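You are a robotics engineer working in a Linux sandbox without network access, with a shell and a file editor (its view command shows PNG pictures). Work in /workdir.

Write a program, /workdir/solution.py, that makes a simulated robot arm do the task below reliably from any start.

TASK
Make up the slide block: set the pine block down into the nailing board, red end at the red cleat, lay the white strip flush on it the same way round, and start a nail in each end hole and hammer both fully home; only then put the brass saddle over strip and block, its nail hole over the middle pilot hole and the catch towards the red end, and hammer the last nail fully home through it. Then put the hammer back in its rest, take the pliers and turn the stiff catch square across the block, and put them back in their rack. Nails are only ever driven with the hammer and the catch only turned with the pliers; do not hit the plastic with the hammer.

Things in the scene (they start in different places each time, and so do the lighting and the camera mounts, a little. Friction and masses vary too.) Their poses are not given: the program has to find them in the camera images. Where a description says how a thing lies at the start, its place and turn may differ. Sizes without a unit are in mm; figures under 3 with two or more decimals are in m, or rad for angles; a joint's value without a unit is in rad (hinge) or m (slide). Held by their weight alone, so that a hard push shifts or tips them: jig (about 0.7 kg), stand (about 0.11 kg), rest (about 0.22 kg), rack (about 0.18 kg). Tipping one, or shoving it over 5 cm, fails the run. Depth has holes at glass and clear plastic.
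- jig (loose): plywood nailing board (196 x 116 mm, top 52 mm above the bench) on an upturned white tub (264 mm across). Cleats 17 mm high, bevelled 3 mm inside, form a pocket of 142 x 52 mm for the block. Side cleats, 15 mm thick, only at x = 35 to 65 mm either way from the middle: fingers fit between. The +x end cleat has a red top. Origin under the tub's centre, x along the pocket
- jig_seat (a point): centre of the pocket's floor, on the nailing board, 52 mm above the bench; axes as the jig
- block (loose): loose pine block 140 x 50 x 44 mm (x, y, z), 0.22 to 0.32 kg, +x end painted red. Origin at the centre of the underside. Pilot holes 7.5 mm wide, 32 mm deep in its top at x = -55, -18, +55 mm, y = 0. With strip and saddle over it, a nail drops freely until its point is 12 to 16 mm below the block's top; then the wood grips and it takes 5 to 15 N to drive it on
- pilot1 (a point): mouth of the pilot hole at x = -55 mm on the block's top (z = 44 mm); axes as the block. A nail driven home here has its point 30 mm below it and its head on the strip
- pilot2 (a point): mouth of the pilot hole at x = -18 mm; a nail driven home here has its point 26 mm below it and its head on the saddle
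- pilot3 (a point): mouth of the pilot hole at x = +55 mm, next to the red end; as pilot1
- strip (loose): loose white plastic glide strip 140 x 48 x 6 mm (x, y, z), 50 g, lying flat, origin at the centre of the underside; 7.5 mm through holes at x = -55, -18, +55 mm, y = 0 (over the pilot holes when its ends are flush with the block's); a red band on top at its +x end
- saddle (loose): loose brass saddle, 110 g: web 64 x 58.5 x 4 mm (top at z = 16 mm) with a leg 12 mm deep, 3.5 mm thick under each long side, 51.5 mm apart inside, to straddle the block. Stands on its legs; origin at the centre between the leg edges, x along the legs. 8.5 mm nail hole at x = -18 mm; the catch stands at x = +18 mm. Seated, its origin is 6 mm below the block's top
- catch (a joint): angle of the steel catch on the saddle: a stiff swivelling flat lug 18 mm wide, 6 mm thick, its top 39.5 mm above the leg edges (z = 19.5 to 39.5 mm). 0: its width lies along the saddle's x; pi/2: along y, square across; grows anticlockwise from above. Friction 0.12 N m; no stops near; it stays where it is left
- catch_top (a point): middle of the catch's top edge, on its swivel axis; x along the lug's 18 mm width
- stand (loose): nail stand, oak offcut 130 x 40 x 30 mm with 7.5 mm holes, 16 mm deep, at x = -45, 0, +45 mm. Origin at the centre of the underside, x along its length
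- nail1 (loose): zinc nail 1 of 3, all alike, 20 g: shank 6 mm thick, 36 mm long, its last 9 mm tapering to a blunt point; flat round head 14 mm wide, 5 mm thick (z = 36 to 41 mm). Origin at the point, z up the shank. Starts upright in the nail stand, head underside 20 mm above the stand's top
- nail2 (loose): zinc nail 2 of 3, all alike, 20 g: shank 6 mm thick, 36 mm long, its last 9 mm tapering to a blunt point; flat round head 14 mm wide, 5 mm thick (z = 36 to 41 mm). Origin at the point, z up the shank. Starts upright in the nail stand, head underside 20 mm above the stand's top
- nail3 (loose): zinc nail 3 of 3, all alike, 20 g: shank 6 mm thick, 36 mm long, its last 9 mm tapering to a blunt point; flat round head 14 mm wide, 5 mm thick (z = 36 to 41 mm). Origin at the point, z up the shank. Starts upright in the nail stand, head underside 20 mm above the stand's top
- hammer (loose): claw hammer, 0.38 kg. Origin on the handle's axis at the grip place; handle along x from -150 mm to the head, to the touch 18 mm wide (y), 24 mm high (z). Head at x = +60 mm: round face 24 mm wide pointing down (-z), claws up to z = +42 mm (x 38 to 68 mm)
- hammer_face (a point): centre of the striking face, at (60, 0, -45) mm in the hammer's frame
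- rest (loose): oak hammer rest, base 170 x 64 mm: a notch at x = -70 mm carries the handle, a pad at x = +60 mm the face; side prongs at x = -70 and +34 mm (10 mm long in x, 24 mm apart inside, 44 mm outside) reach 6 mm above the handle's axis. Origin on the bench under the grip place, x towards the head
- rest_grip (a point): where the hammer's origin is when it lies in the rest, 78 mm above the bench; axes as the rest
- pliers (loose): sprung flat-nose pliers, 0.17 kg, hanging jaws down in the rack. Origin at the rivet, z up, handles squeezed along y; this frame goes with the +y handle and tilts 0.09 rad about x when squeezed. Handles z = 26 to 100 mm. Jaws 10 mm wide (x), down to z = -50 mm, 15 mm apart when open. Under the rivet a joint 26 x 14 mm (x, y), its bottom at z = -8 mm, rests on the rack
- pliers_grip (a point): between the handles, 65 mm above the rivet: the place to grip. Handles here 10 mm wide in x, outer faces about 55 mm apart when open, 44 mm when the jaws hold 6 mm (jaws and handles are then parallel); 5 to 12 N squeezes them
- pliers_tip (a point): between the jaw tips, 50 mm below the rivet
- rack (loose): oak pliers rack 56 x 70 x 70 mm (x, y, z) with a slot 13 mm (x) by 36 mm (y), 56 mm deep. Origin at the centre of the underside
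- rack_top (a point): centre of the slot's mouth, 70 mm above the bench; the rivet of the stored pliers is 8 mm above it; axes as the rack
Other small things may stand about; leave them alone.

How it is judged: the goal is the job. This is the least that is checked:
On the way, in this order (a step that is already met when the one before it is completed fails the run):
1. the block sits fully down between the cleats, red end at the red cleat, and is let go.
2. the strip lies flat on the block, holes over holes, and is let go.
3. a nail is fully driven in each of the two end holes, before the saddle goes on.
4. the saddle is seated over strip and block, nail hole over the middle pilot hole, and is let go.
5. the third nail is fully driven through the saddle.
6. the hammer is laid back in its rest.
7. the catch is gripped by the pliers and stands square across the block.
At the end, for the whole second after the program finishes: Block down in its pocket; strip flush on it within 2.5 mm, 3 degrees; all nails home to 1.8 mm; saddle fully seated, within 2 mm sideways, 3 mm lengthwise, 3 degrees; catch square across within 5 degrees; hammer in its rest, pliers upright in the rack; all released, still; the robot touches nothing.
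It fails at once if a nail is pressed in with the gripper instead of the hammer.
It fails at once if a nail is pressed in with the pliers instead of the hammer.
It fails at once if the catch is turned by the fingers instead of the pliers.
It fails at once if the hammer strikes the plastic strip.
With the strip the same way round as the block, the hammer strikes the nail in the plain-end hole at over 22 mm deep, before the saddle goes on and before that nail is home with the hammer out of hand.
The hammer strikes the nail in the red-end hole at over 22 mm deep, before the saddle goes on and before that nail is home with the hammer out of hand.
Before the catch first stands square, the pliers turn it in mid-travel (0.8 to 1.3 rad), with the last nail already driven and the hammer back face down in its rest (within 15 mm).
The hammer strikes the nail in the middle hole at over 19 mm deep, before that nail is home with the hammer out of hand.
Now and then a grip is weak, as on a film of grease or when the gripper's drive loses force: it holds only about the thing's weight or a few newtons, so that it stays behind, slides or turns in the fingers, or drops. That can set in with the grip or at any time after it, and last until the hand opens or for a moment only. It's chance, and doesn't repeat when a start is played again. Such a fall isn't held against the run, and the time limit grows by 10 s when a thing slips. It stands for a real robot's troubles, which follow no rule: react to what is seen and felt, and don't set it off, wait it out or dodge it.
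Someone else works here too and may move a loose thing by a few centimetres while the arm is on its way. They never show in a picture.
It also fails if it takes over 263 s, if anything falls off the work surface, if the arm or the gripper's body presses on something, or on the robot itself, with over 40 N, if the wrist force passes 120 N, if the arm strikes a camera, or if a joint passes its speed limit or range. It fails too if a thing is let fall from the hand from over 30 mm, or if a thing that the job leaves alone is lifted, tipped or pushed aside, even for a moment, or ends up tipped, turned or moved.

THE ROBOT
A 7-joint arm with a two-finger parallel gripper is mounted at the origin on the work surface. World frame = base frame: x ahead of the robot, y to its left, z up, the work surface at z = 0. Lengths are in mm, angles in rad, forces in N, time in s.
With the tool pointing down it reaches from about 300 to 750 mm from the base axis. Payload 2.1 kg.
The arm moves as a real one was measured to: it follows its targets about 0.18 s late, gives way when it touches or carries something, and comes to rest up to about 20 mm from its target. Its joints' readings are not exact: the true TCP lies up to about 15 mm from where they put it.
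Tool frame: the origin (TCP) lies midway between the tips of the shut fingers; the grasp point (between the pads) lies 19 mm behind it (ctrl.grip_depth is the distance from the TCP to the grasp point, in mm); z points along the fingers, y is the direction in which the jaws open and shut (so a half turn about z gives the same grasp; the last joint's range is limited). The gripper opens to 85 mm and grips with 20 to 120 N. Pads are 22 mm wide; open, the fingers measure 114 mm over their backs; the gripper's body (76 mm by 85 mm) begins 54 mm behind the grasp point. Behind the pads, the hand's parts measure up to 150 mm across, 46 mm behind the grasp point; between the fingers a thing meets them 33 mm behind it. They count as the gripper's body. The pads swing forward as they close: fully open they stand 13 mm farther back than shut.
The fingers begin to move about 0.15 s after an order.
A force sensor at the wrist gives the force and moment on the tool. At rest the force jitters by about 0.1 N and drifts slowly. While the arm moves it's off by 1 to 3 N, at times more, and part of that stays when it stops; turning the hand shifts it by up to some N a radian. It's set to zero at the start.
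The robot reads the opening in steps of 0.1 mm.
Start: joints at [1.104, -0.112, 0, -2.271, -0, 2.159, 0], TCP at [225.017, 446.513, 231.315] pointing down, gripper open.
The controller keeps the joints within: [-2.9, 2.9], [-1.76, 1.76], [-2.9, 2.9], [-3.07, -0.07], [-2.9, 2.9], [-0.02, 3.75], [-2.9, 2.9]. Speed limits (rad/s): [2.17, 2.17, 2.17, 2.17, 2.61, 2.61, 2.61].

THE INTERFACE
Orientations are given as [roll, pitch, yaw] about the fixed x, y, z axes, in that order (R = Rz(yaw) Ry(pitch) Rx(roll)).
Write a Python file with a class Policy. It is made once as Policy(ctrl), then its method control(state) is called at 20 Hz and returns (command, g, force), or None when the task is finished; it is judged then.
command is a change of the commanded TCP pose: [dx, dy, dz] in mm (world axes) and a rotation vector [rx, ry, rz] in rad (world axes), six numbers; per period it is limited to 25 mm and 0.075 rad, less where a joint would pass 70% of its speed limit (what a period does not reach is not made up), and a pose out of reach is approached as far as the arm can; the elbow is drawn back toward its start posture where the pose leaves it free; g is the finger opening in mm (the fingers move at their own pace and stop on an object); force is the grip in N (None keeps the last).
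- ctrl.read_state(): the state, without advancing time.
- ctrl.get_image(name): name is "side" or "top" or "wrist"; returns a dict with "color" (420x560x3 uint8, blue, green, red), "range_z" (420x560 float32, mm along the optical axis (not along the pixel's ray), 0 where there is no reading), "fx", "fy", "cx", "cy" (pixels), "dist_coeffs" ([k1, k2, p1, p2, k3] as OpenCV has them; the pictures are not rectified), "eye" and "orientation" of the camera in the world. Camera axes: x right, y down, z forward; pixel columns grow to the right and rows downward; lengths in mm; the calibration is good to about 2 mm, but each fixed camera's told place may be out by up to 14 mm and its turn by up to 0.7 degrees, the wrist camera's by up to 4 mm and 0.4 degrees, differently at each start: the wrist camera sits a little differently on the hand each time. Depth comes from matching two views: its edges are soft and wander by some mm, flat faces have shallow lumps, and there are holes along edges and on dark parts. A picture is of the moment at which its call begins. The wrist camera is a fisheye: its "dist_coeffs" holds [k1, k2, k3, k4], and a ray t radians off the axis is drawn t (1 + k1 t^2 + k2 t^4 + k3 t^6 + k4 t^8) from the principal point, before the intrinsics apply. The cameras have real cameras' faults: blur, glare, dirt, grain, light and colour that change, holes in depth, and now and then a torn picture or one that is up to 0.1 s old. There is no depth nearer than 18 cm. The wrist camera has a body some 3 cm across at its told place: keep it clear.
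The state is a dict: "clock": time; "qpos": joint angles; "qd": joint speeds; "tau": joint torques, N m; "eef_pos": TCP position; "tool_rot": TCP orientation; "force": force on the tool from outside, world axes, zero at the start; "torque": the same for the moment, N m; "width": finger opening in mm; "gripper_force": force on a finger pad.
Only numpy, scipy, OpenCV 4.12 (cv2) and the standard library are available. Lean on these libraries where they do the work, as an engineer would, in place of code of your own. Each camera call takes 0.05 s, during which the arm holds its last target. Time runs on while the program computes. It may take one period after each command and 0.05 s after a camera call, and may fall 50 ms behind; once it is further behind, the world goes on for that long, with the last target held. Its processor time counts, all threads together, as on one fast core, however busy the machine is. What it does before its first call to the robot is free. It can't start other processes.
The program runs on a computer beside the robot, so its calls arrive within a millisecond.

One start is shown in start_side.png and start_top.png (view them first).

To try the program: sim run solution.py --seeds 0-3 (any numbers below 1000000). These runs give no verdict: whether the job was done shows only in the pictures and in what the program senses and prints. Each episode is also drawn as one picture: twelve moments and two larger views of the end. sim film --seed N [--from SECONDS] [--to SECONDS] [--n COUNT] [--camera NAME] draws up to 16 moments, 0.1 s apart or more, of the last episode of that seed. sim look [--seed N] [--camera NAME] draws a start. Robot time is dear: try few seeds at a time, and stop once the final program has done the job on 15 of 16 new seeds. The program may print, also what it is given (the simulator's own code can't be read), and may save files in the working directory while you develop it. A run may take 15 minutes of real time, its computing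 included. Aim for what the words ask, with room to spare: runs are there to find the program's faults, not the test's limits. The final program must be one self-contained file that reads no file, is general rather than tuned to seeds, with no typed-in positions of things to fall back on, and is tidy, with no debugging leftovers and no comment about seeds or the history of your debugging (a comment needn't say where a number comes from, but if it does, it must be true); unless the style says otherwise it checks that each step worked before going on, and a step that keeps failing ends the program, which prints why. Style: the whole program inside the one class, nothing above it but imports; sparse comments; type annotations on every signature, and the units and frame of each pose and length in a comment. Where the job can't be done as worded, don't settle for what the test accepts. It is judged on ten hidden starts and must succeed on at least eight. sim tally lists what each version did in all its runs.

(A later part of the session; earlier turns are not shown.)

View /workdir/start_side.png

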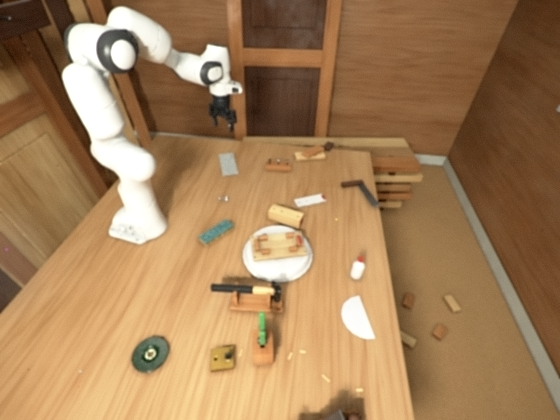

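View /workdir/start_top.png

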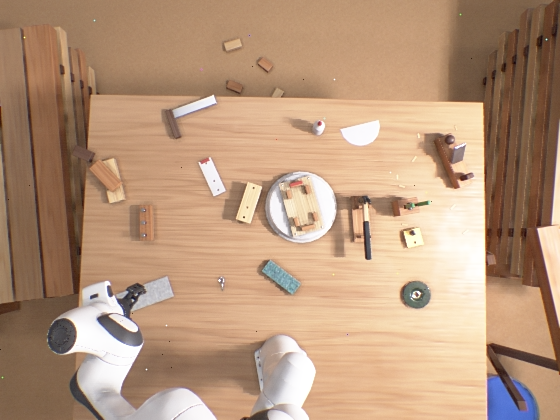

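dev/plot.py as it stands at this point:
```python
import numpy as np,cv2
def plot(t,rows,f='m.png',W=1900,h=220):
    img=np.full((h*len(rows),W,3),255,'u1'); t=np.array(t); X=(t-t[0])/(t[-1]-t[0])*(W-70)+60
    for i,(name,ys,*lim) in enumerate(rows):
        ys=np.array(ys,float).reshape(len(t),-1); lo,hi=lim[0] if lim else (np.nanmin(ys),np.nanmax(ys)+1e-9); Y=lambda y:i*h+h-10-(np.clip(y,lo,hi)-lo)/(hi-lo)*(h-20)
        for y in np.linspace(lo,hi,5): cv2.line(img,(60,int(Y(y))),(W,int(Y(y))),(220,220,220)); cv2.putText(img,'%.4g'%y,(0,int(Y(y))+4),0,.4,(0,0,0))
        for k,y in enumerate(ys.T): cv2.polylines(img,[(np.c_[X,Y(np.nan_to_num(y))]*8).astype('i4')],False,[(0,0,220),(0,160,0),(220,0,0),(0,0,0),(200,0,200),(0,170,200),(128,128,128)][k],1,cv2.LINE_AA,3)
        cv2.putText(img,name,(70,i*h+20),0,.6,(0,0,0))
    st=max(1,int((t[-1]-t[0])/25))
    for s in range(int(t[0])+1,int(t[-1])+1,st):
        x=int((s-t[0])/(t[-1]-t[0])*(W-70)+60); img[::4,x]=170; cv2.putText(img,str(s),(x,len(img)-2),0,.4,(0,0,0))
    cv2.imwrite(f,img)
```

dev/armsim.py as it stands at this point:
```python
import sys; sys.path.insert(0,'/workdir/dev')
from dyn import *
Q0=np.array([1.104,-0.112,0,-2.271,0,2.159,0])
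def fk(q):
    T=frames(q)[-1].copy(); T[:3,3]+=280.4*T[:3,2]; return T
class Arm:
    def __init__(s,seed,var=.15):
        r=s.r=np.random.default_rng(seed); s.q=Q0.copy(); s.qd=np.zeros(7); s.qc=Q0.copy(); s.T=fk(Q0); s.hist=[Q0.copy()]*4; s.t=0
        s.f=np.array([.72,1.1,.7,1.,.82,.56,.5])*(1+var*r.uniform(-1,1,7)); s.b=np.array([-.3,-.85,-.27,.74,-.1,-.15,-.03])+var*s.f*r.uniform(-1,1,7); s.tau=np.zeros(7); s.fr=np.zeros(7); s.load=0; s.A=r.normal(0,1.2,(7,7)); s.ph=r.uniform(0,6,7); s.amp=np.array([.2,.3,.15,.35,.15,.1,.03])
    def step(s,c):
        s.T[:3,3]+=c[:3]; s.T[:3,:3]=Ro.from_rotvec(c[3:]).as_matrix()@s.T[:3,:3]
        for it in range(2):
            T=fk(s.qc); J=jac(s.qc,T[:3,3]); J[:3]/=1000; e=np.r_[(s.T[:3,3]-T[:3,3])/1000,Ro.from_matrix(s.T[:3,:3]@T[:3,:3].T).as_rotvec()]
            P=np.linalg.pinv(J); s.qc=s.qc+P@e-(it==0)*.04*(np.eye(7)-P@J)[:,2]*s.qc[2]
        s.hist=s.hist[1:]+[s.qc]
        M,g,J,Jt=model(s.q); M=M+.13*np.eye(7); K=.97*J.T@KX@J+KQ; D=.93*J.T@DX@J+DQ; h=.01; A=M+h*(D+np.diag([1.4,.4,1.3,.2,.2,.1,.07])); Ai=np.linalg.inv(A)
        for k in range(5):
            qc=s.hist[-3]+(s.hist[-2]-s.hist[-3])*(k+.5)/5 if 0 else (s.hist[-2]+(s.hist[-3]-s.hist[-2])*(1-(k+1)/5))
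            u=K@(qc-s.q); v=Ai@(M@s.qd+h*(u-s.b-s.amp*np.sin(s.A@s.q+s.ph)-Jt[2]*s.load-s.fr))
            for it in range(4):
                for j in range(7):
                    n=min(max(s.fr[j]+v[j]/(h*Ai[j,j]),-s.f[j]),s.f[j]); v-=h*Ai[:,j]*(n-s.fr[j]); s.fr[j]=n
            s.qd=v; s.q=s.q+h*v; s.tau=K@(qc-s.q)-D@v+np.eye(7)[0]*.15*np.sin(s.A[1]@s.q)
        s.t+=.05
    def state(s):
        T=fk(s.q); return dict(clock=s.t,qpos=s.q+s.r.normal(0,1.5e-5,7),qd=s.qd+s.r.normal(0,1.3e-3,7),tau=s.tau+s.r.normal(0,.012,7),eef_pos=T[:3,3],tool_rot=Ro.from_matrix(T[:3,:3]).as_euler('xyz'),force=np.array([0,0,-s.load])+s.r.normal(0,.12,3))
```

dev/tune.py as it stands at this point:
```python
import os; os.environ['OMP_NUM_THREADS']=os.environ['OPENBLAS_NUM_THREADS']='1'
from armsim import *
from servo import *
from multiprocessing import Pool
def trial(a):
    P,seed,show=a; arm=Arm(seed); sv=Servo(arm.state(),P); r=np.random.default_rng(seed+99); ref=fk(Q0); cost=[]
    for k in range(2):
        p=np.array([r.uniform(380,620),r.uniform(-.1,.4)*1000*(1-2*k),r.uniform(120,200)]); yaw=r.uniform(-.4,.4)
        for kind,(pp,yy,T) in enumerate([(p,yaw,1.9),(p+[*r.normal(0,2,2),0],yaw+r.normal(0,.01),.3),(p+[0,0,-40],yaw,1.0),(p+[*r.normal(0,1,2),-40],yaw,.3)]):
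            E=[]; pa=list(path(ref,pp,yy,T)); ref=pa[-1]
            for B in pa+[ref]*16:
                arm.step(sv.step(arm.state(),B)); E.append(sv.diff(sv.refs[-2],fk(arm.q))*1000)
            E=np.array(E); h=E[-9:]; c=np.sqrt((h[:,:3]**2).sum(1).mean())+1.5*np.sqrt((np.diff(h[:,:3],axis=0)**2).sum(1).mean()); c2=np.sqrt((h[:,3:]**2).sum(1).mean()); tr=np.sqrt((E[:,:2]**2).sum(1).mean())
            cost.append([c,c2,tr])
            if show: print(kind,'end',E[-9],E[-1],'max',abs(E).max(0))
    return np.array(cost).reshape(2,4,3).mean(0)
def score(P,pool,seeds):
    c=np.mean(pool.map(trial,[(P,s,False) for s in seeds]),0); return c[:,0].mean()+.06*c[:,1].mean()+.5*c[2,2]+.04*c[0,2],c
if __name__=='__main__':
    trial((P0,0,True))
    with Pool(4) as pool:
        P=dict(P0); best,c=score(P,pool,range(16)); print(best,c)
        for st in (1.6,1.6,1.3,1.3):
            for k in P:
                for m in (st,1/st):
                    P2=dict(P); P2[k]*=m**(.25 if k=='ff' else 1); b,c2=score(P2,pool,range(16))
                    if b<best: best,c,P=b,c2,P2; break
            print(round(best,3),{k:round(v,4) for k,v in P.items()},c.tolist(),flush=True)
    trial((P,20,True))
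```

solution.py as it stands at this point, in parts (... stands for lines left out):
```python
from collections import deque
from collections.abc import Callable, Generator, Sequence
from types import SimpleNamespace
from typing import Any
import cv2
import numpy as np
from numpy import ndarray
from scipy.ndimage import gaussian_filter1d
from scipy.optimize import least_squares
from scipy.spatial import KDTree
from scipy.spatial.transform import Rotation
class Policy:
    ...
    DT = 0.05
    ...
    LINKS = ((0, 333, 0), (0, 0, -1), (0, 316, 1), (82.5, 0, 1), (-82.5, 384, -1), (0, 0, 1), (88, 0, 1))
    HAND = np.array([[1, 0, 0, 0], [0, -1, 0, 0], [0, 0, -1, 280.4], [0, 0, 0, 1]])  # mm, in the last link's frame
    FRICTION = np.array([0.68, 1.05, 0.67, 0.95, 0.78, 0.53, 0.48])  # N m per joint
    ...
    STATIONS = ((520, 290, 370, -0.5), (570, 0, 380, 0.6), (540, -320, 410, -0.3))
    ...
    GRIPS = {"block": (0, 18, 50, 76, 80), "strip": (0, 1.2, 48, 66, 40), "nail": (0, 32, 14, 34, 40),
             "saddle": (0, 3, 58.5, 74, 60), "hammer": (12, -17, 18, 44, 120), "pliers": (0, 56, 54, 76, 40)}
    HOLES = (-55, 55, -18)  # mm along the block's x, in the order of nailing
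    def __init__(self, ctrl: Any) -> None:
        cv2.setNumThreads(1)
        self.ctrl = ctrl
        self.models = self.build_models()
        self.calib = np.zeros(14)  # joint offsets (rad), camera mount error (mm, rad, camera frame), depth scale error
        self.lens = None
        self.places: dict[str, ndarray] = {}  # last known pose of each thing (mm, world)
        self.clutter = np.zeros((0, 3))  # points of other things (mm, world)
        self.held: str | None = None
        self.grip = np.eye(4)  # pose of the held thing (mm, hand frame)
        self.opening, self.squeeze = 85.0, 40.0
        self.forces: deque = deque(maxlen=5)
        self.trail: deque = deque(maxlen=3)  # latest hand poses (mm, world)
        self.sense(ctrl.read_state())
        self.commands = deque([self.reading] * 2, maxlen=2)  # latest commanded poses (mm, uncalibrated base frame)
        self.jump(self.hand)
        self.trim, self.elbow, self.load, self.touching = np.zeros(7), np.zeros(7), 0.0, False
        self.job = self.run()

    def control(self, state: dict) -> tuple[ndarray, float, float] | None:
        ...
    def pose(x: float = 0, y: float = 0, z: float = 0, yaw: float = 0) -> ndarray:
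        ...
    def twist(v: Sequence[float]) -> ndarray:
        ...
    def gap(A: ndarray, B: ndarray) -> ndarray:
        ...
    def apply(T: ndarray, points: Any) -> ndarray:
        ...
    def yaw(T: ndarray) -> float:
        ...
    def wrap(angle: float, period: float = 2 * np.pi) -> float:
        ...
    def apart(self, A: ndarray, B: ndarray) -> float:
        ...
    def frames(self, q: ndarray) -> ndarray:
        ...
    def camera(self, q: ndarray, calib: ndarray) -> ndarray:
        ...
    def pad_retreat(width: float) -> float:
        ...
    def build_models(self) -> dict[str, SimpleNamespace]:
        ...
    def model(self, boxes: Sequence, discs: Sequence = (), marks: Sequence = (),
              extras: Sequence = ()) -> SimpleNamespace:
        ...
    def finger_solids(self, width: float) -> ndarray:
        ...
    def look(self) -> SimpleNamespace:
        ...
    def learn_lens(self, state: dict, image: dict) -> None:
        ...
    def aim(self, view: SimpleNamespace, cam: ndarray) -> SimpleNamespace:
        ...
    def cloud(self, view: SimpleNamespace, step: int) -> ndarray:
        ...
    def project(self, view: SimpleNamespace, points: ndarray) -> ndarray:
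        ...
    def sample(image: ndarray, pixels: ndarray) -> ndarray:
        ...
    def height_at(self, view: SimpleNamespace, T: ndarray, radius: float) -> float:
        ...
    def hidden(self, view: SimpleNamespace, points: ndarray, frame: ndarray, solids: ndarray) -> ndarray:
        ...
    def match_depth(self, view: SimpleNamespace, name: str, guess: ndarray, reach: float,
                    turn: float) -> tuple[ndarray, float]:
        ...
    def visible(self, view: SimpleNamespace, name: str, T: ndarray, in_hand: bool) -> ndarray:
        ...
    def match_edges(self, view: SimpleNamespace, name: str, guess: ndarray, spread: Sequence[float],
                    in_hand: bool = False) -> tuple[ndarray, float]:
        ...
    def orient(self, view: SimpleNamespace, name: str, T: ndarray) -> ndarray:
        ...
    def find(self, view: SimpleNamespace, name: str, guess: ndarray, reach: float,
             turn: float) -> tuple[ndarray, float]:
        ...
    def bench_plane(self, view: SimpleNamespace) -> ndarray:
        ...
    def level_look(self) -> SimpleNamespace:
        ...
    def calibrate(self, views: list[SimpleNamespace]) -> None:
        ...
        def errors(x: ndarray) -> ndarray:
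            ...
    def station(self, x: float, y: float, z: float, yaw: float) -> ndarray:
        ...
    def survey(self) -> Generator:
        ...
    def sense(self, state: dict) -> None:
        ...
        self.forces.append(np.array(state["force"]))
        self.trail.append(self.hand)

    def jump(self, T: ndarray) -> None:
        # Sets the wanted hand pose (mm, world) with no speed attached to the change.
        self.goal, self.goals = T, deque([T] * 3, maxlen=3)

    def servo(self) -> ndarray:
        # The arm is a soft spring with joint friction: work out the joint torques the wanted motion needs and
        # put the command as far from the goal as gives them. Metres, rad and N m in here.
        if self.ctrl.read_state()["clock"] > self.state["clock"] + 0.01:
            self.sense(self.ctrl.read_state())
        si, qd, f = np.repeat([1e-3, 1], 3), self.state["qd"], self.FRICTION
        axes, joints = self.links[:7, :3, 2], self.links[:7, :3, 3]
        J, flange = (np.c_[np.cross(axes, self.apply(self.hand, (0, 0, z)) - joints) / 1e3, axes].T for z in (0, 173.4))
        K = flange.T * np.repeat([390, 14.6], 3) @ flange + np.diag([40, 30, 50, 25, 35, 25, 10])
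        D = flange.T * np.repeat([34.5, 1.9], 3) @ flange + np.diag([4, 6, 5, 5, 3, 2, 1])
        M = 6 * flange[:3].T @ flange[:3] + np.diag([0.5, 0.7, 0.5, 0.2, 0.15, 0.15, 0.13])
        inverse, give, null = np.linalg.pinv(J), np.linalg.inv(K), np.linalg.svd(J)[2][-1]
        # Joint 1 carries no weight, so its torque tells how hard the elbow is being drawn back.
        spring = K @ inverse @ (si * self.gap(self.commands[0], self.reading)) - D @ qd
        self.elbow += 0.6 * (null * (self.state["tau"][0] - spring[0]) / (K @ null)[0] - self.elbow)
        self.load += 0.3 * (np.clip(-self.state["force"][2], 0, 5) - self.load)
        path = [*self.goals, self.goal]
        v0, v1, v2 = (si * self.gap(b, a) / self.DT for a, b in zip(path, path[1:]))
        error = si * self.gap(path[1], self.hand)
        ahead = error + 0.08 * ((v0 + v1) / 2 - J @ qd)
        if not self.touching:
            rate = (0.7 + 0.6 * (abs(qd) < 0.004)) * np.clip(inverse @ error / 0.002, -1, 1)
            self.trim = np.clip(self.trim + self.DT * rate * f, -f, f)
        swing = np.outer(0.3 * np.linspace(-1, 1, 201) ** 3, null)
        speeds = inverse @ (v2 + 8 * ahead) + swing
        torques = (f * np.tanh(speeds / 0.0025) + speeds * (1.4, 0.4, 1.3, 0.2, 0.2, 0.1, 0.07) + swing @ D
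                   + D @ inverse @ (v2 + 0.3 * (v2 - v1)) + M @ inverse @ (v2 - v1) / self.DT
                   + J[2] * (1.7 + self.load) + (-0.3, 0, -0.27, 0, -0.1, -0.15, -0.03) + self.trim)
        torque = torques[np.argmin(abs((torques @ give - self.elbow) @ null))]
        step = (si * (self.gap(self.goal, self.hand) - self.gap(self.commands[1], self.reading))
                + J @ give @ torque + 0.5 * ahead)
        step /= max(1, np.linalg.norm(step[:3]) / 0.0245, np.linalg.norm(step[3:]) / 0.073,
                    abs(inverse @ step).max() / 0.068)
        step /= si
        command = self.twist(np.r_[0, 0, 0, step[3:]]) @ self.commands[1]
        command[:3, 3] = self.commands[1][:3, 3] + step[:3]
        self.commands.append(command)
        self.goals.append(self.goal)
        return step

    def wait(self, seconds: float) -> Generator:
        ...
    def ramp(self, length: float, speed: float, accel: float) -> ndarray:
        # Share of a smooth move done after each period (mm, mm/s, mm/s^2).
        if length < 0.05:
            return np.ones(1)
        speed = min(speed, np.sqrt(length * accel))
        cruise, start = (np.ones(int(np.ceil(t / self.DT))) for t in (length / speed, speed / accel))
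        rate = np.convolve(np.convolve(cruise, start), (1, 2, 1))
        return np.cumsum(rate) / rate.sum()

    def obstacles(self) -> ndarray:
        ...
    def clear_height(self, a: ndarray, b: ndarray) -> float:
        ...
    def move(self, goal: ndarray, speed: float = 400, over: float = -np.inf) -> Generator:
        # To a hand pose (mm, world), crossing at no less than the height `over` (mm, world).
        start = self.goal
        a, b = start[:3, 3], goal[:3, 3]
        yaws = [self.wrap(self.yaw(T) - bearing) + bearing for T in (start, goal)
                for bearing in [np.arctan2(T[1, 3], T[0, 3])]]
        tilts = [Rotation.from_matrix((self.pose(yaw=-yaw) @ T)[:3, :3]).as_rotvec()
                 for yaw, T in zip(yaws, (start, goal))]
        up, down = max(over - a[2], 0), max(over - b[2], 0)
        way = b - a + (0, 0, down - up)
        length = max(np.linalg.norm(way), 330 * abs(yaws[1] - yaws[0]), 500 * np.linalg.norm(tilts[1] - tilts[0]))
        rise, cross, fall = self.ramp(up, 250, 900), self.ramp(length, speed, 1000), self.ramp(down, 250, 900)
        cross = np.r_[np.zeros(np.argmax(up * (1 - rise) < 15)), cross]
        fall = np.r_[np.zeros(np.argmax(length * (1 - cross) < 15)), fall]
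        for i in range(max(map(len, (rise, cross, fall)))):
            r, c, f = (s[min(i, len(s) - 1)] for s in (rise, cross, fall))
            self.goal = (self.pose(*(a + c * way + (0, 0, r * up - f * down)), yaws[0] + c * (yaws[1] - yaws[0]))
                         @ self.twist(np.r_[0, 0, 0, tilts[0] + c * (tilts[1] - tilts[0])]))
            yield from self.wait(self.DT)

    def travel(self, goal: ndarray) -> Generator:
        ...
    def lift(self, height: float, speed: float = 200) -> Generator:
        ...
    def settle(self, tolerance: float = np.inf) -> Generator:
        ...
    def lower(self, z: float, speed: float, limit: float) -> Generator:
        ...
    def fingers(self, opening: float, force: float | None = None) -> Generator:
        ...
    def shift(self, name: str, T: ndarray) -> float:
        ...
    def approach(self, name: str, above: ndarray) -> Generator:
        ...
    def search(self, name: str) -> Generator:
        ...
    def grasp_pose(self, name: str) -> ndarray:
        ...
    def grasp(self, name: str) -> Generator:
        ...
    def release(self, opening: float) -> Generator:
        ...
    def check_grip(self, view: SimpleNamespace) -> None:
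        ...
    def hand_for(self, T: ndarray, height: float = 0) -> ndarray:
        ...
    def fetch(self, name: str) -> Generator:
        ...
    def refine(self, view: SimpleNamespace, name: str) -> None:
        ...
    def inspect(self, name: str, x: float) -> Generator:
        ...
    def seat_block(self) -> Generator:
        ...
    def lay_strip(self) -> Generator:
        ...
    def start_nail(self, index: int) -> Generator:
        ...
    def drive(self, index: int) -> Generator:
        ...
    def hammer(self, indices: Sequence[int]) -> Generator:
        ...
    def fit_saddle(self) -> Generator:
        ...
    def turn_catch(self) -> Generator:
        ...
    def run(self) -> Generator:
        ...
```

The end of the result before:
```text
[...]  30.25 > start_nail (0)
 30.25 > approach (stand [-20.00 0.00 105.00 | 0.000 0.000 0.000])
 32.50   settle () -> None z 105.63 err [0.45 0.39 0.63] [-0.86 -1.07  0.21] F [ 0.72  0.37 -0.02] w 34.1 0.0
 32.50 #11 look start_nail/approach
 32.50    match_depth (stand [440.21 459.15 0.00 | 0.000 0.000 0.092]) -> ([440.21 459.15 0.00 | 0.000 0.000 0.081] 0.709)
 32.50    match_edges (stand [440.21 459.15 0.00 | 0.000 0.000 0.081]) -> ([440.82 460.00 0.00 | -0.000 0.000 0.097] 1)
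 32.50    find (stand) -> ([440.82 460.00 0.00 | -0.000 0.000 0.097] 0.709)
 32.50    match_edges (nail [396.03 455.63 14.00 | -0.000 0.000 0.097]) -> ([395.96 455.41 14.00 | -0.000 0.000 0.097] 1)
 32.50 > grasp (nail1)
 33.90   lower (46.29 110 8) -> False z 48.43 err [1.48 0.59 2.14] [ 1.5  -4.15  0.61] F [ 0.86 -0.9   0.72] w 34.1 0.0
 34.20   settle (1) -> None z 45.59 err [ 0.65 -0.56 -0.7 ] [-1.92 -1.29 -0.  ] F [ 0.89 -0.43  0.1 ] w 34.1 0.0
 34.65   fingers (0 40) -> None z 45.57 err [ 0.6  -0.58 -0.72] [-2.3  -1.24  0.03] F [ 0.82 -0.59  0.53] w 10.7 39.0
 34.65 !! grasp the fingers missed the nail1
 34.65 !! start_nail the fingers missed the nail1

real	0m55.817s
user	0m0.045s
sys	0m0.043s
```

```bash
cd /workdir; cat > dev/lib.py <<'E'
import sys,pickle,time; sys.path.insert(0,'/workdir'); sys.path.insert(0,'/workdir/dev')
import numpy as np,cv2
from solution import Policy
from scipy.spatial.transform import Rotation as Ro
from plot import plot
np.set_printoptions(precision=2,suppress=True,linewidth=200)
class Fake:
    grip_depth=18.7
    def read_state(s): return s.rec['st']
    def get_image(s,n): im=dict(s.rec['im']); im['range_z']=im['range_z'].astype('f4')/20; return im
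def load(seed): return pickle.load(open(f'/workdir/dev/data/s{seed}.pkl','rb'))
def policy(ims):
    c=Fake(); c.rec=ims[0]; p=Policy(c); p.look(); return p
def view(p,rec):
    p.ctrl.rec=rec; p.calib=rec['calib'].copy(); p.places={k:v.copy() for k,v in rec['places'].items()}; p.held=rec['held']; p.grip=rec['grip'].copy(); p.sense(rec['st']); return p.look()
def tile(L,n,f='/workdir/m.png'):
    L=L+[L[0]*0]*(-len(L)%n); cv2.imwrite(f,np.vstack([np.hstack(L[i:i+n]) for i in range(0,len(L),n)]))
def crop(v,c,r,size=480,pts=(),txt='',img=None):
    s=size/2/r; M=np.array([[s,0,size/2-s*c[0]],[0,s,size/2-s*c[1]]]); im=cv2.warpAffine((v.color if img is None else img).clip(0,255).astype('u1'),M,(size,size),flags=cv2.INTER_CUBIC)
    for P,col in pts:
        for a in np.reshape(P,(-1,2)): cv2.circle(im,tuple((((a-c)*s+size/2)*16).astype(int)),12,col,-1,cv2.LINE_AA,4)
    cv2.putText(im,txt,(4,14),0,.5,(255,255,0),1); return im
def outline(p,v,name,T,inh=False):
    name=name.rstrip('123'); L=p.models[name].lines; s=p.visible(v,name,T,inh); a=p.project(v,p.apply(T,L[:,::2])); return [(a[s],(0,200,0)),(a[~s,1],(0,0,255))]
E
cat > dev/tr.py <<'E'
from lib import *
log,ims=load(sys.argv[1]); a,b=float(sys.argv[2]),float(sys.argv[3])
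I=[i for i,l in enumerate(log) if a<=l[0]['clock']<=b and i>2]; t=[log[i][0]['clock'] for i in I]
E=np.array([Policy.gap(log[i][1],log[i-2][2]) for i in I]); S=lambda k:np.array([log[i][0][k] for i in I])
plot(t,[('err',E[:,:3],(-3,3)),('rot',E[:,3:]*1000,(-10,10)),('z',[(log[i][1][2,3],log[i][2][2,3]) for i in I]),('F',S('force')),('M',S('torque')),('w',np.c_[S('width'),S('gripper_force'),[log[i][3] for i in I]]),('trim',[log[i][4] for i in I]),('qd',S('qd'),(-.06,.06))],h=200)
E
cat > dev/sh.py <<'E'
from lib import *
log,ims=load(sys.argv[1]); p=policy(ims); out=[]
for i in map(int,sys.argv[2:]):
    v=view(p,ims[i]); pts=[]
    for n,T in p.places.items():
        if n==p.held: T=v.hand@p.grip
        if np.hypot(*(T-v.hand)[:2,3])<160 and not (n=='block' and p.places['strip'][2,3]>50 and p.held!='strip'): pts+=outline(p,v,n,T,n==p.held)
    out.append(crop(v,np.array([275,190]),150,640,pts,'%d %s'%(i,ims[i]['tag'])))
tile(out,3,'/workdir/m2.png')
E
python3 dev/tr.py 0 9 35; python3 dev/sh.py 0 6 7 9 10 11
```

View /workdir/m.png

View /workdir/m2.png

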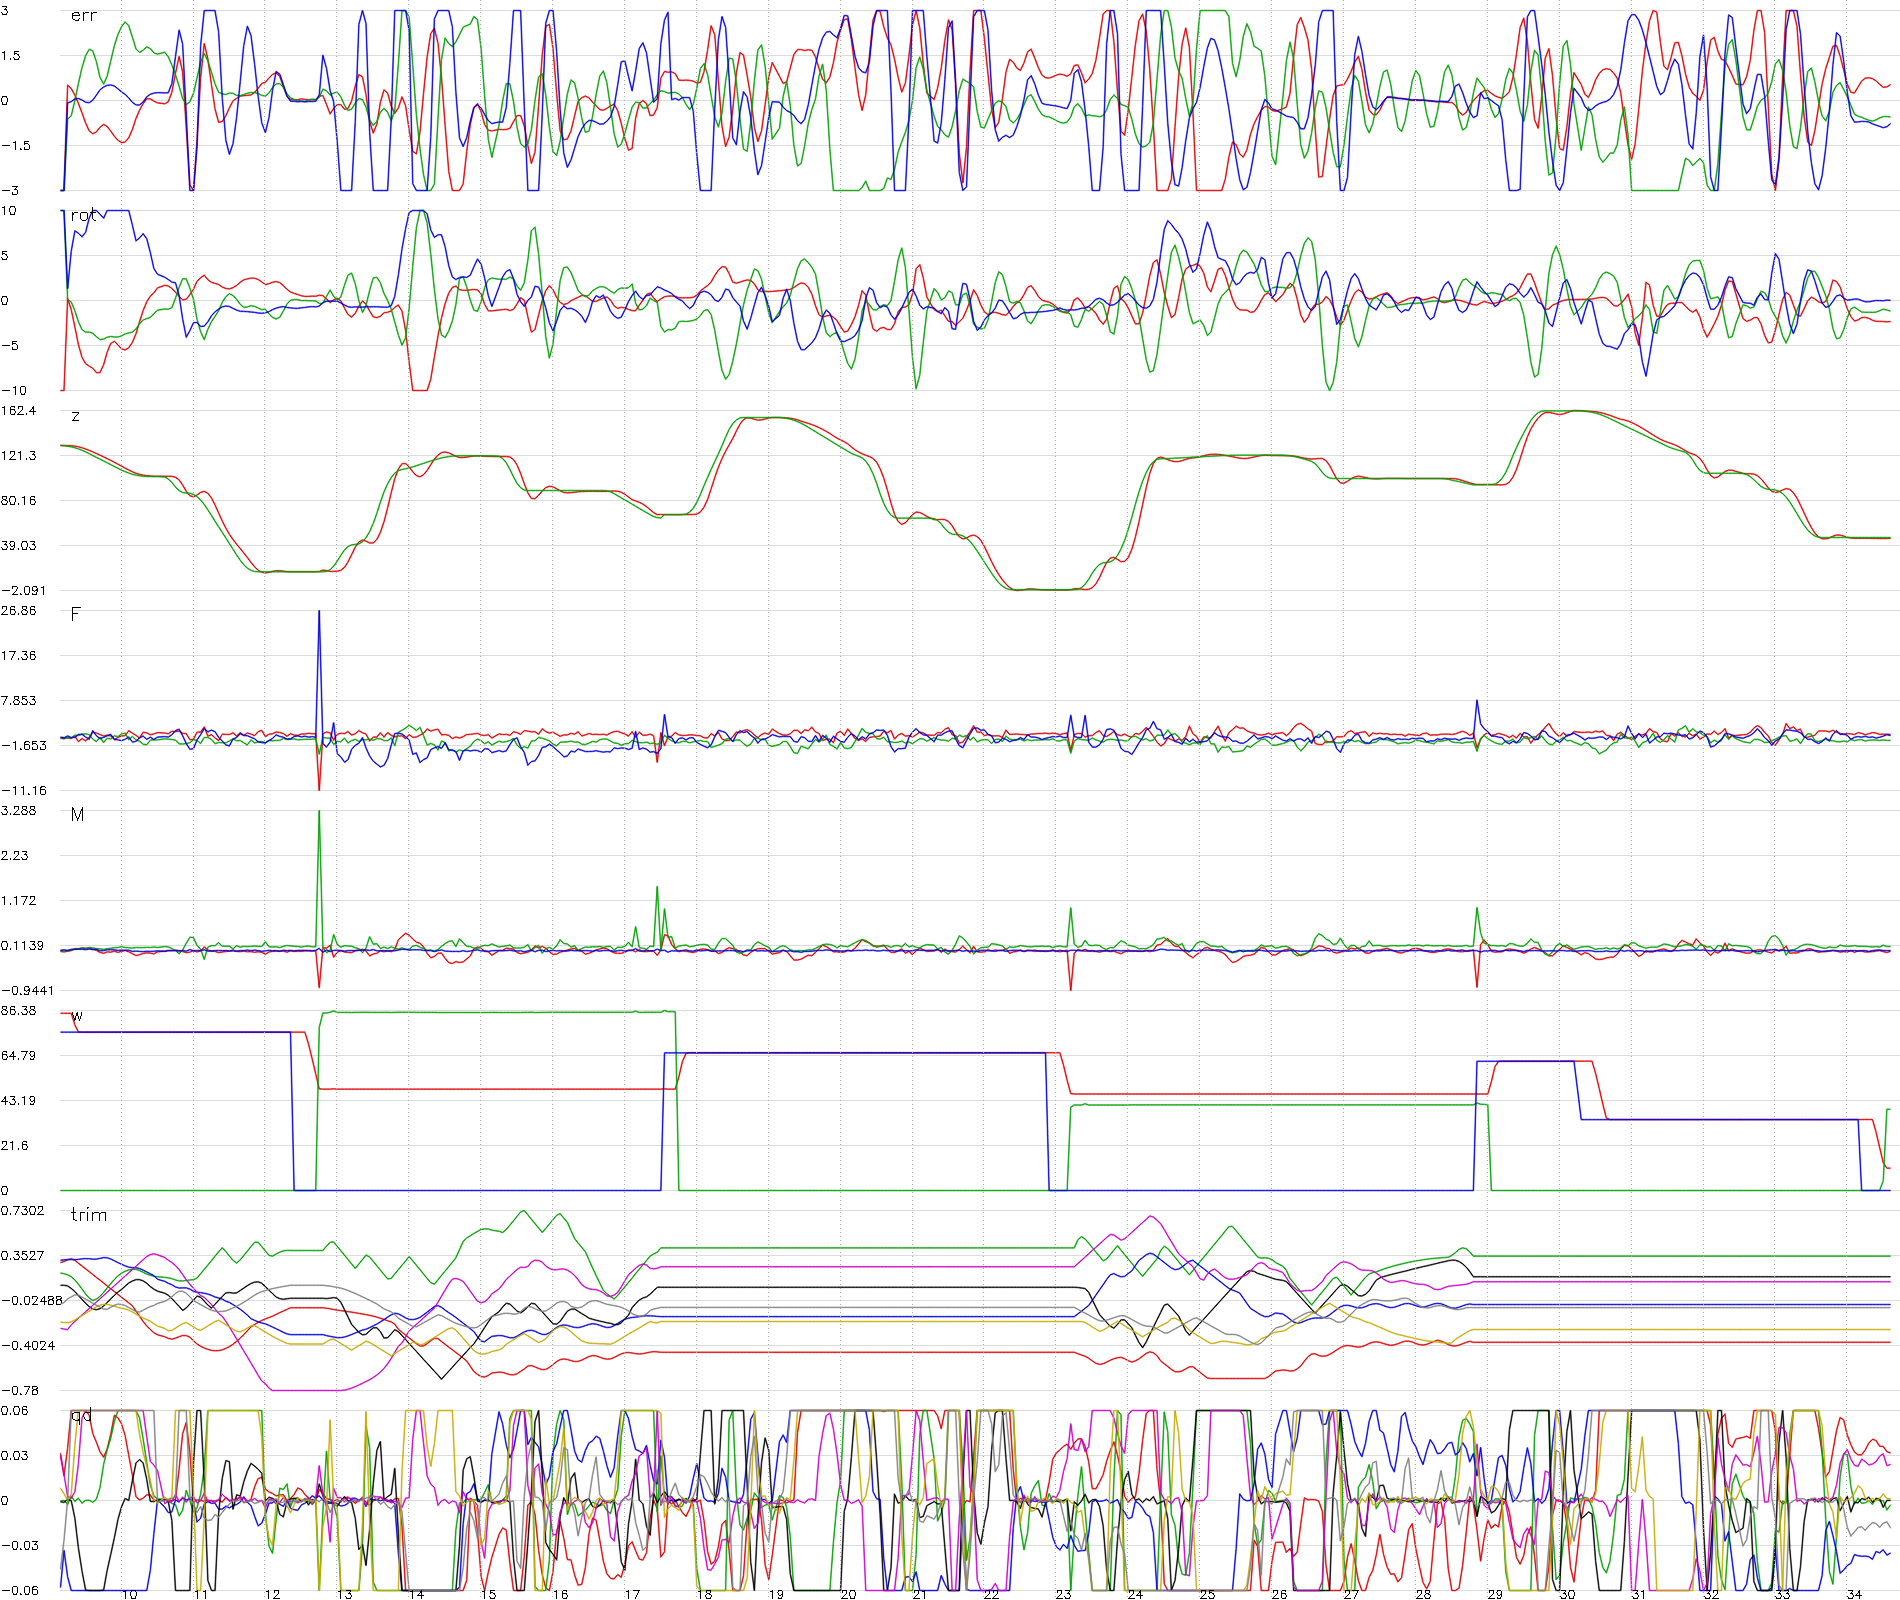

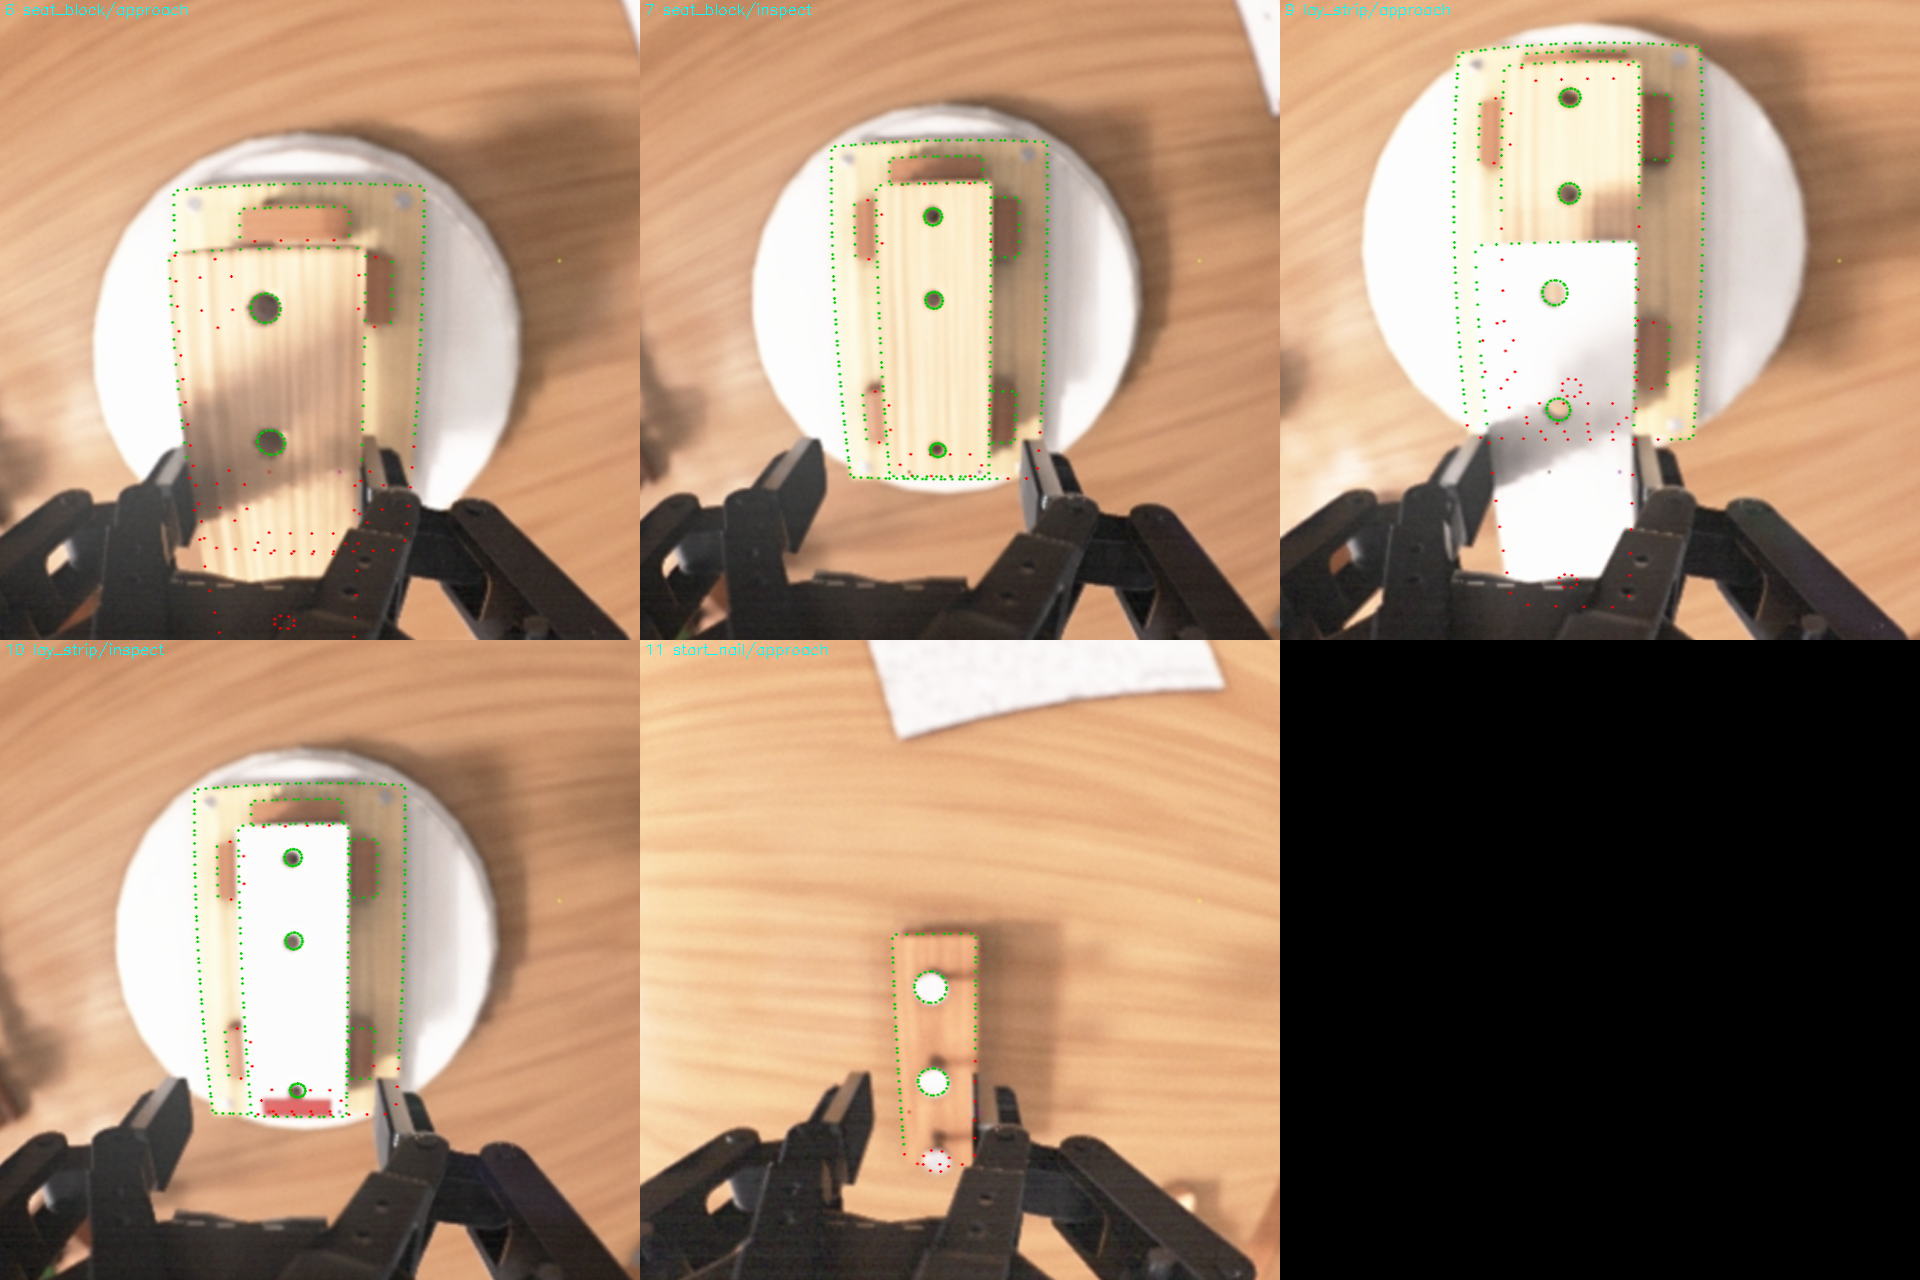

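```bash
cd /workdir; python3 - <<'E'
s=open('dev/armsim.py').read()
s=s.replace("s.hist=[Q0.copy()]*4;","s.hist=[Q0.copy()]*6; s.delay=r.uniform(.108,.125); s.ms=r.uniform(.9,1.15);")
a=s.index("            qc=s.hist[-3]"); b=s.index("            u=K@")
s=s[:a]+"            w=(s.delay-(k+1)*h)/.05; i=int(w); qc=s.hist[-1-i]*(1-w+i)+s.hist[-2-i]*(w-i)\n"+s[b:]
s=s.replace("M=M+.13*np.eye(7)","M=M*s.ms+np.diag([.15,.15,.1,.1,.12,.1,.06])")
open('dev/armsim.py','w').write(s)
E
cat > dev/tune2.py <<'E'
import os; os.environ['OMP_NUM_THREADS']=os.environ['OPENBLAS_NUM_THREADS']='1'
import sys,re; sys.path.insert(0,'/workdir/dev')
from armsim import *
from multiprocessing import Pool
SRC=open('/workdir/solution.py').read()
a=SRC.index("    def servo("); b=SRC.index("    def wait(")
SERVO='''    def servo(self):
        P=self.P
        si, qd, f = np.repeat([1e-3, 1], 3), self.state["qd"], np.array([.72,1.1,.7,1.,.82,.56,.5])*P['ff']**.25
        axes, joints = self.links[:7, :3, 2], self.links[:7, :3, 3]
        J, flange = (np.c_[np.cross(axes, self.apply(self.hand, (0, 0, z)) - joints) / 1e3, axes].T for z in (0, 173.4))
        K = flange.T * np.repeat([390, 14.6], 3) @ flange + np.diag([40, 30, 50, 25, 35, 25, 10])
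        D = flange.T * np.repeat([34.5, 1.9], 3) @ flange + np.diag([4, 6, 5, 5, 3, 2, 1])
        M = P['m'] * flange[:3].T @ flange[:3] + P['m2']*np.diag([0.5, 0.7, 0.5, 0.2, 0.15, 0.15, 0.1])
        inverse, give, null = np.linalg.pinv(J), np.linalg.inv(K), np.linalg.svd(J)[2][-1]
        spring = K @ inverse @ (si * (self.gap(self.commands[0], self.reading)+2*self.gap(self.commands[1], self.reading))/3) - D @ qd
        self.elbow += min(1,P['an']) * (null * (self.state["tau"][0] - spring[0]) / (K @ null)[0] - self.elbow)
        self.load += 0.3 * (np.clip(-self.state["force"][2], 0, 5) - self.load)
        path = [*self.goals, self.goal]
        v0, v1, v2 = (si * self.gap(b, a) / self.DT for a, b in zip(path, path[1:]))
        error = si * (self.gap(path[0], self.hand)) + (P['lag']-1)*v0*.05
        ahead = error + P['tp'] * (v0+(P['vl']-1)*(v1-v0) - J @ qd)
        if not self.touching:
            rate = (P['ki'] + P['ks'] * (abs(qd) < 0.004)) * np.clip(inverse @ error / P['es'], -1, 1)/(1+(np.linalg.norm(v1[:3])/P['vi'])**2)
            self.trim = np.clip(self.trim + self.DT * rate * f, -f, f)
        swing = np.outer(0.3 * np.linspace(-1, 1, 201) ** 3, null)
        speeds = inverse @ (v1+(P['vf']-1)*(v2-v1) + P['lam'] * ahead) + swing
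        torques = (f * np.tanh(speeds / P['w0']) + (inverse@v2+swing) * (1.4, 0.4, 1.3, 0.2, 0.2, 0.1, 0.07) + swing @ D
                   + D @ inverse @ (v2 + (P['ka']-2) * (v2 - v1)) + M @ inverse @ (v2 - v1) / self.DT
                   + J[2] * (1.7 + self.load) + (-0.3, 0, -0.27, 0, -0.1, -0.15, -0.03) + self.trim)
        torque = torques[np.argmin(abs((torques @ give - self.elbow) @ null))]
        step = (si * (self.gap(self.goal, self.hand) - self.gap(self.commands[-1], self.reading)) + (P['gl']-2)*v2*.05
                + J @ give @ torque + P['kp'] * error + P['kd']*(ahead-error))
        step /= max(1, np.linalg.norm(step[:3]) / 0.0245, np.linalg.norm(step[3:]) / 0.073,
                    abs(inverse @ step).max() / 0.068)
        step /= si
        command = self.twist(np.r_[0, 0, 0, step[3:]]) @ self.commands[-1]
        command[:3, 3] = self.commands[-1][:3, 3] + step[:3]
        self.commands.append(command)
        self.goals.append(self.goal)
        return step

'''
src=SRC[:a]+SERVO+SRC[b:]
src=src.replace("deque([self.reading] * 2, maxlen=2)","deque([self.reading] * 3, maxlen=3)").replace("(1, 2, 1))","(1, 2, 3, 3, 2, 1))").replace("250, 900)","250, 700)").replace("speed, 1000)","speed, 800)")
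ns={}; exec(src,ns); Pol=ns['Policy']
class C:
    def __init__(s,a): s.a=a
    def read_state(s): return dict(s.a.state(),width=50)
def trial(a):
    P,seed,show=a; arm=Arm(seed,.1); c=C(arm); p=Pol(c); p.P=P; r=np.random.default_rng(seed+99); cost=[]
    for k in range(2):
        T=p.pose(r.uniform(380,660),r.uniform(-.1,.4)*1000*(1-2*k),r.uniform(120,200),r.uniform(-.4,.4)); T2=T@p.pose(*r.normal(0,6,2),-30,r.normal(0,.02))
        for kind,g in enumerate([lambda:p.move(T,over=220),lambda:p.move(T2),lambda:p.lower(T2[2,3]-25,35,99)]):
            E=[]
            def seq():
                yield from g(); yield from p.wait(.7 if kind<2 else .2)
            p.job=seq()
            while (o:=p.control(c.read_state())) is not None:
                arm.step(o[0]); X=p.frames(arm.q)[-1]; E.append((p.gap(p.goals[0],X)+p.gap(p.goals[1],X))/2*[1,1,1,1000,1000,1000])
            E=np.array(E); h=E[-11:] if kind<2 else E[5:]; n=lambda a:np.sqrt((a**2).sum(1).mean())
            cost.append([n(h[:,:3]*[1,1,.5]),n(np.diff(h[:,:3],axis=0)),n(h[:,3:]),n(E[:,:3]),abs(E[:,2]).max()])
            if show: print(kind,len(E),'end',E[-9],E[-1],'max',abs(E).max(0))
    return np.array(cost).reshape(2,3,5).mean(0)
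def score(P,pool,seeds):
    c=np.mean(pool.map(trial,[(P,s,False) for s in seeds]),0); return (c@[1,1.5,.05,.05,.04])@[.2,.45,.35],c
P0=dict(m=4,m2=1,ff=.85,an=.4,tp=.08,ki=.5,ks=.6,es=.002,lam=6,w0=.004,ka=1.5,kp=.3,kd=.3,lag=1.5,vl=1.5,vi=.1,vf=2,gl=2)
if __name__=='__main__':
    trial((P0,0,True))
    with Pool(4) as pool:
        P=dict(P0); best,c=score(P,pool,range(12)); print(best,c)
        for st in (1.6,1.6,1.3,1.3):
            for k in P:
                for m in (st,1/st):
                    P2=dict(P); P2[k]*=m**(.5 if k in('ff','gl','ka','lag') else 1); b,c2=score(P2,pool,range(12))
                    if b<best-.002: best,c,P=b,c2,P2; break
            print(round(best,3),{k:round(v,4) for k,v in P.items()},c.round(2).tolist(),flush=True)
    trial((P,20,True))
E
time python3 dev/tune2.py
```

```text
0 58 end [ 0.362 -0.256 -1.268 -0.565  1.229 -0.457] [ 0.543 -0.347 -0.032 -0.237 -0.947 -0.558] max [ 2.041  5.073  4.614 10.158  6.607 16.028]
1 28 end [-0.718 -0.134 -0.637 -1.041  1.753 -0.601] [-0.47  -0.43  -0.386 -1.115  1.082 -0.578] max [1.673 1.202 3.058 1.415 2.307 1.483]
2 29 end [ 0.285  0.021  0.589  0.396 -0.985 -0.35 ] [ 0.043 -0.079 -0.247 -0.367 -0.035 -0.35 ] max [0.572 0.321 0.96  0.989 2.112 0.515]
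0 70 end [-0.159 -0.337 -0.845 -1.032  1.28   0.052] [ 0.245  0.048  0.101 -0.089 -0.812 -0.434] max [2.609 6.047 6.368 2.106 4.757 5.226]
1 26 end [-0.614  0.585 -1.252  0.126  2.257  0.197] [ 0.098  0.232  0.07  -0.453 -0.312  0.47 ] max [1.01  0.744 4.526 2.818 2.924 3.518]
2 29 end [ 0.206  0.002  0.698 -0.349 -1.016  1.952] [-0.009  0.429 -0.311  1.259  0.038 -0.867] max [0.277 0.429 1.024 1.259 1.039 1.974]
1.3176584240698936 [[0.628 0.28  1.946 4.021 6.175]
 [0.595 0.373 1.614 1.874 4.251]
 [0.441 0.234 1.116 0.666 1.094]]
0.952 {'m': 6.4, 'm2': 1, 'ff': 0.672, 'an': 0.4, 'tp': 0.08, 'ki': 0.3125, 'ks': 0.375, 'es': 0.0032, 'lam': 6, 'w0': 0.004, 'ka': 1.5, 'kp': 0.1875, 'kd': 0.48, 'lag': 1.5, 'vl': 0.9375, 'vi': 0.1, 'vf': 2, 'gl': 1.5811} [[0.63, 0.17, 2.29, 2.45, 2.74], [0.49, 0.13, 1.69, 1.11, 2.08], [0.49, 0.14, 1.62, 0.64, 0.94]]
0.898 {'m': 6.4, 'm2': 1.6, 'ff': 0.672, 'an': 0.64, 'tp': 0.08, 'ki': 0.5, 'ks': 0.2344, 'es': 0.0032, 'lam': 6, 'w0': 0.004, 'ka': 1.5, 'kp': 0.1875, 'kd': 0.48, 'lag': 1.5, 'vl': 0.9375, 'vi': 0.1, 'vf': 2, 'gl': 1.5811} [[0.59, 0.22, 1.96, 2.48, 2.74], [0.45, 0.16, 1.83, 0.95, 1.82], [0.38, 0.13, 1.34, 0.49, 0.7]]
0.836 {'m': 6.4, 'm2': 1.6, 'ff': 0.672, 'an': 0.64, 'tp': 0.08, 'ki': 0.5, 'ks': 0.1803, 'es': 0.0032, 'lam': 6, 'w0': 0.0031, 'ka': 1.3156, 'kp': 0.2438, 'kd': 0.624, 'lag': 1.3156, 'vl': 0.7212, 'vi': 0.13, 'vf': 2, 'gl': 1.5811} [[0.51, 0.2, 1.85, 2.39, 2.73], [0.42, 0.15, 1.59, 0.9, 1.77], [0.36, 0.13, 1.17, 0.51, 0.81]]
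0.83 {'m': 6.4, 'm2': 1.6, 'ff': 0.672, 'an': 0.4923, 'tp': 0.104, 'ki': 0.5, 'ks': 0.1803, 'es': 0.0032, 'lam': 6, 'w0': 0.0031, 'ka': 1.3156, 'kp': 0.2438, 'kd': 0.624, 'lag': 1.3156, 'vl': 0.7212, 'vi': 0.13, 'vf': 2, 'gl': 1.5811} [[0.51, 0.21, 1.82, 2.34, 2.7], [0.39, 0.15, 1.52, 0.89, 1.75], [0.36, 0.14, 1.18, 0.5, 0.78]]
0 59 end [-0.368 -0.297 -0.198 -0.366 -0.43  -2.419] [-0.394 -0.371 -0.051 -0.394  0.468 -0.758] max [1.937 2.151 2.143 9.096 3.945 7.542]
1 26 end [ 0.021 -0.489 -0.181 -0.116  0.971 -0.145] [ 0.182 -0.516  0.233 -0.723 -0.142 -3.408] max [0.512 0.516 1.401 1.2   1.484 3.408]
2 29 end [-0.076 -0.281 -0.33  -0.134  0.455 -0.359] [ 0.001 -0.292 -0.287 -0.382  0.018 -0.27 ] max [0.24  0.473 1.099 0.7   0.942 3.434]
0 73 end [ 0.715  0.068  0.562 -0.509 -2.586  1.427] [ 0.47   0.072  0.369 -0.768 -1.795  0.64 ] max [3.071 7.986 3.61  2.258 5.335 5.484]
1 26 end [ 0.371  0.137 -0.017 -0.205 -0.877  0.551] [ 0.263  0.066 -0.034 -0.416 -0.657  0.451] max [0.835 0.327 1.805 0.679 2.373 1.009]
2 29 end [ 0.407 -0.089  0.141 -0.235 -0.863  0.217] [ 0.358  0.03  -0.021 -0.032 -0.69   0.351] max [0.474 0.109 0.478 0.412 0.863 0.447]

real	5m13.030s
user	19m14.054s
sys	0m0.536s
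```

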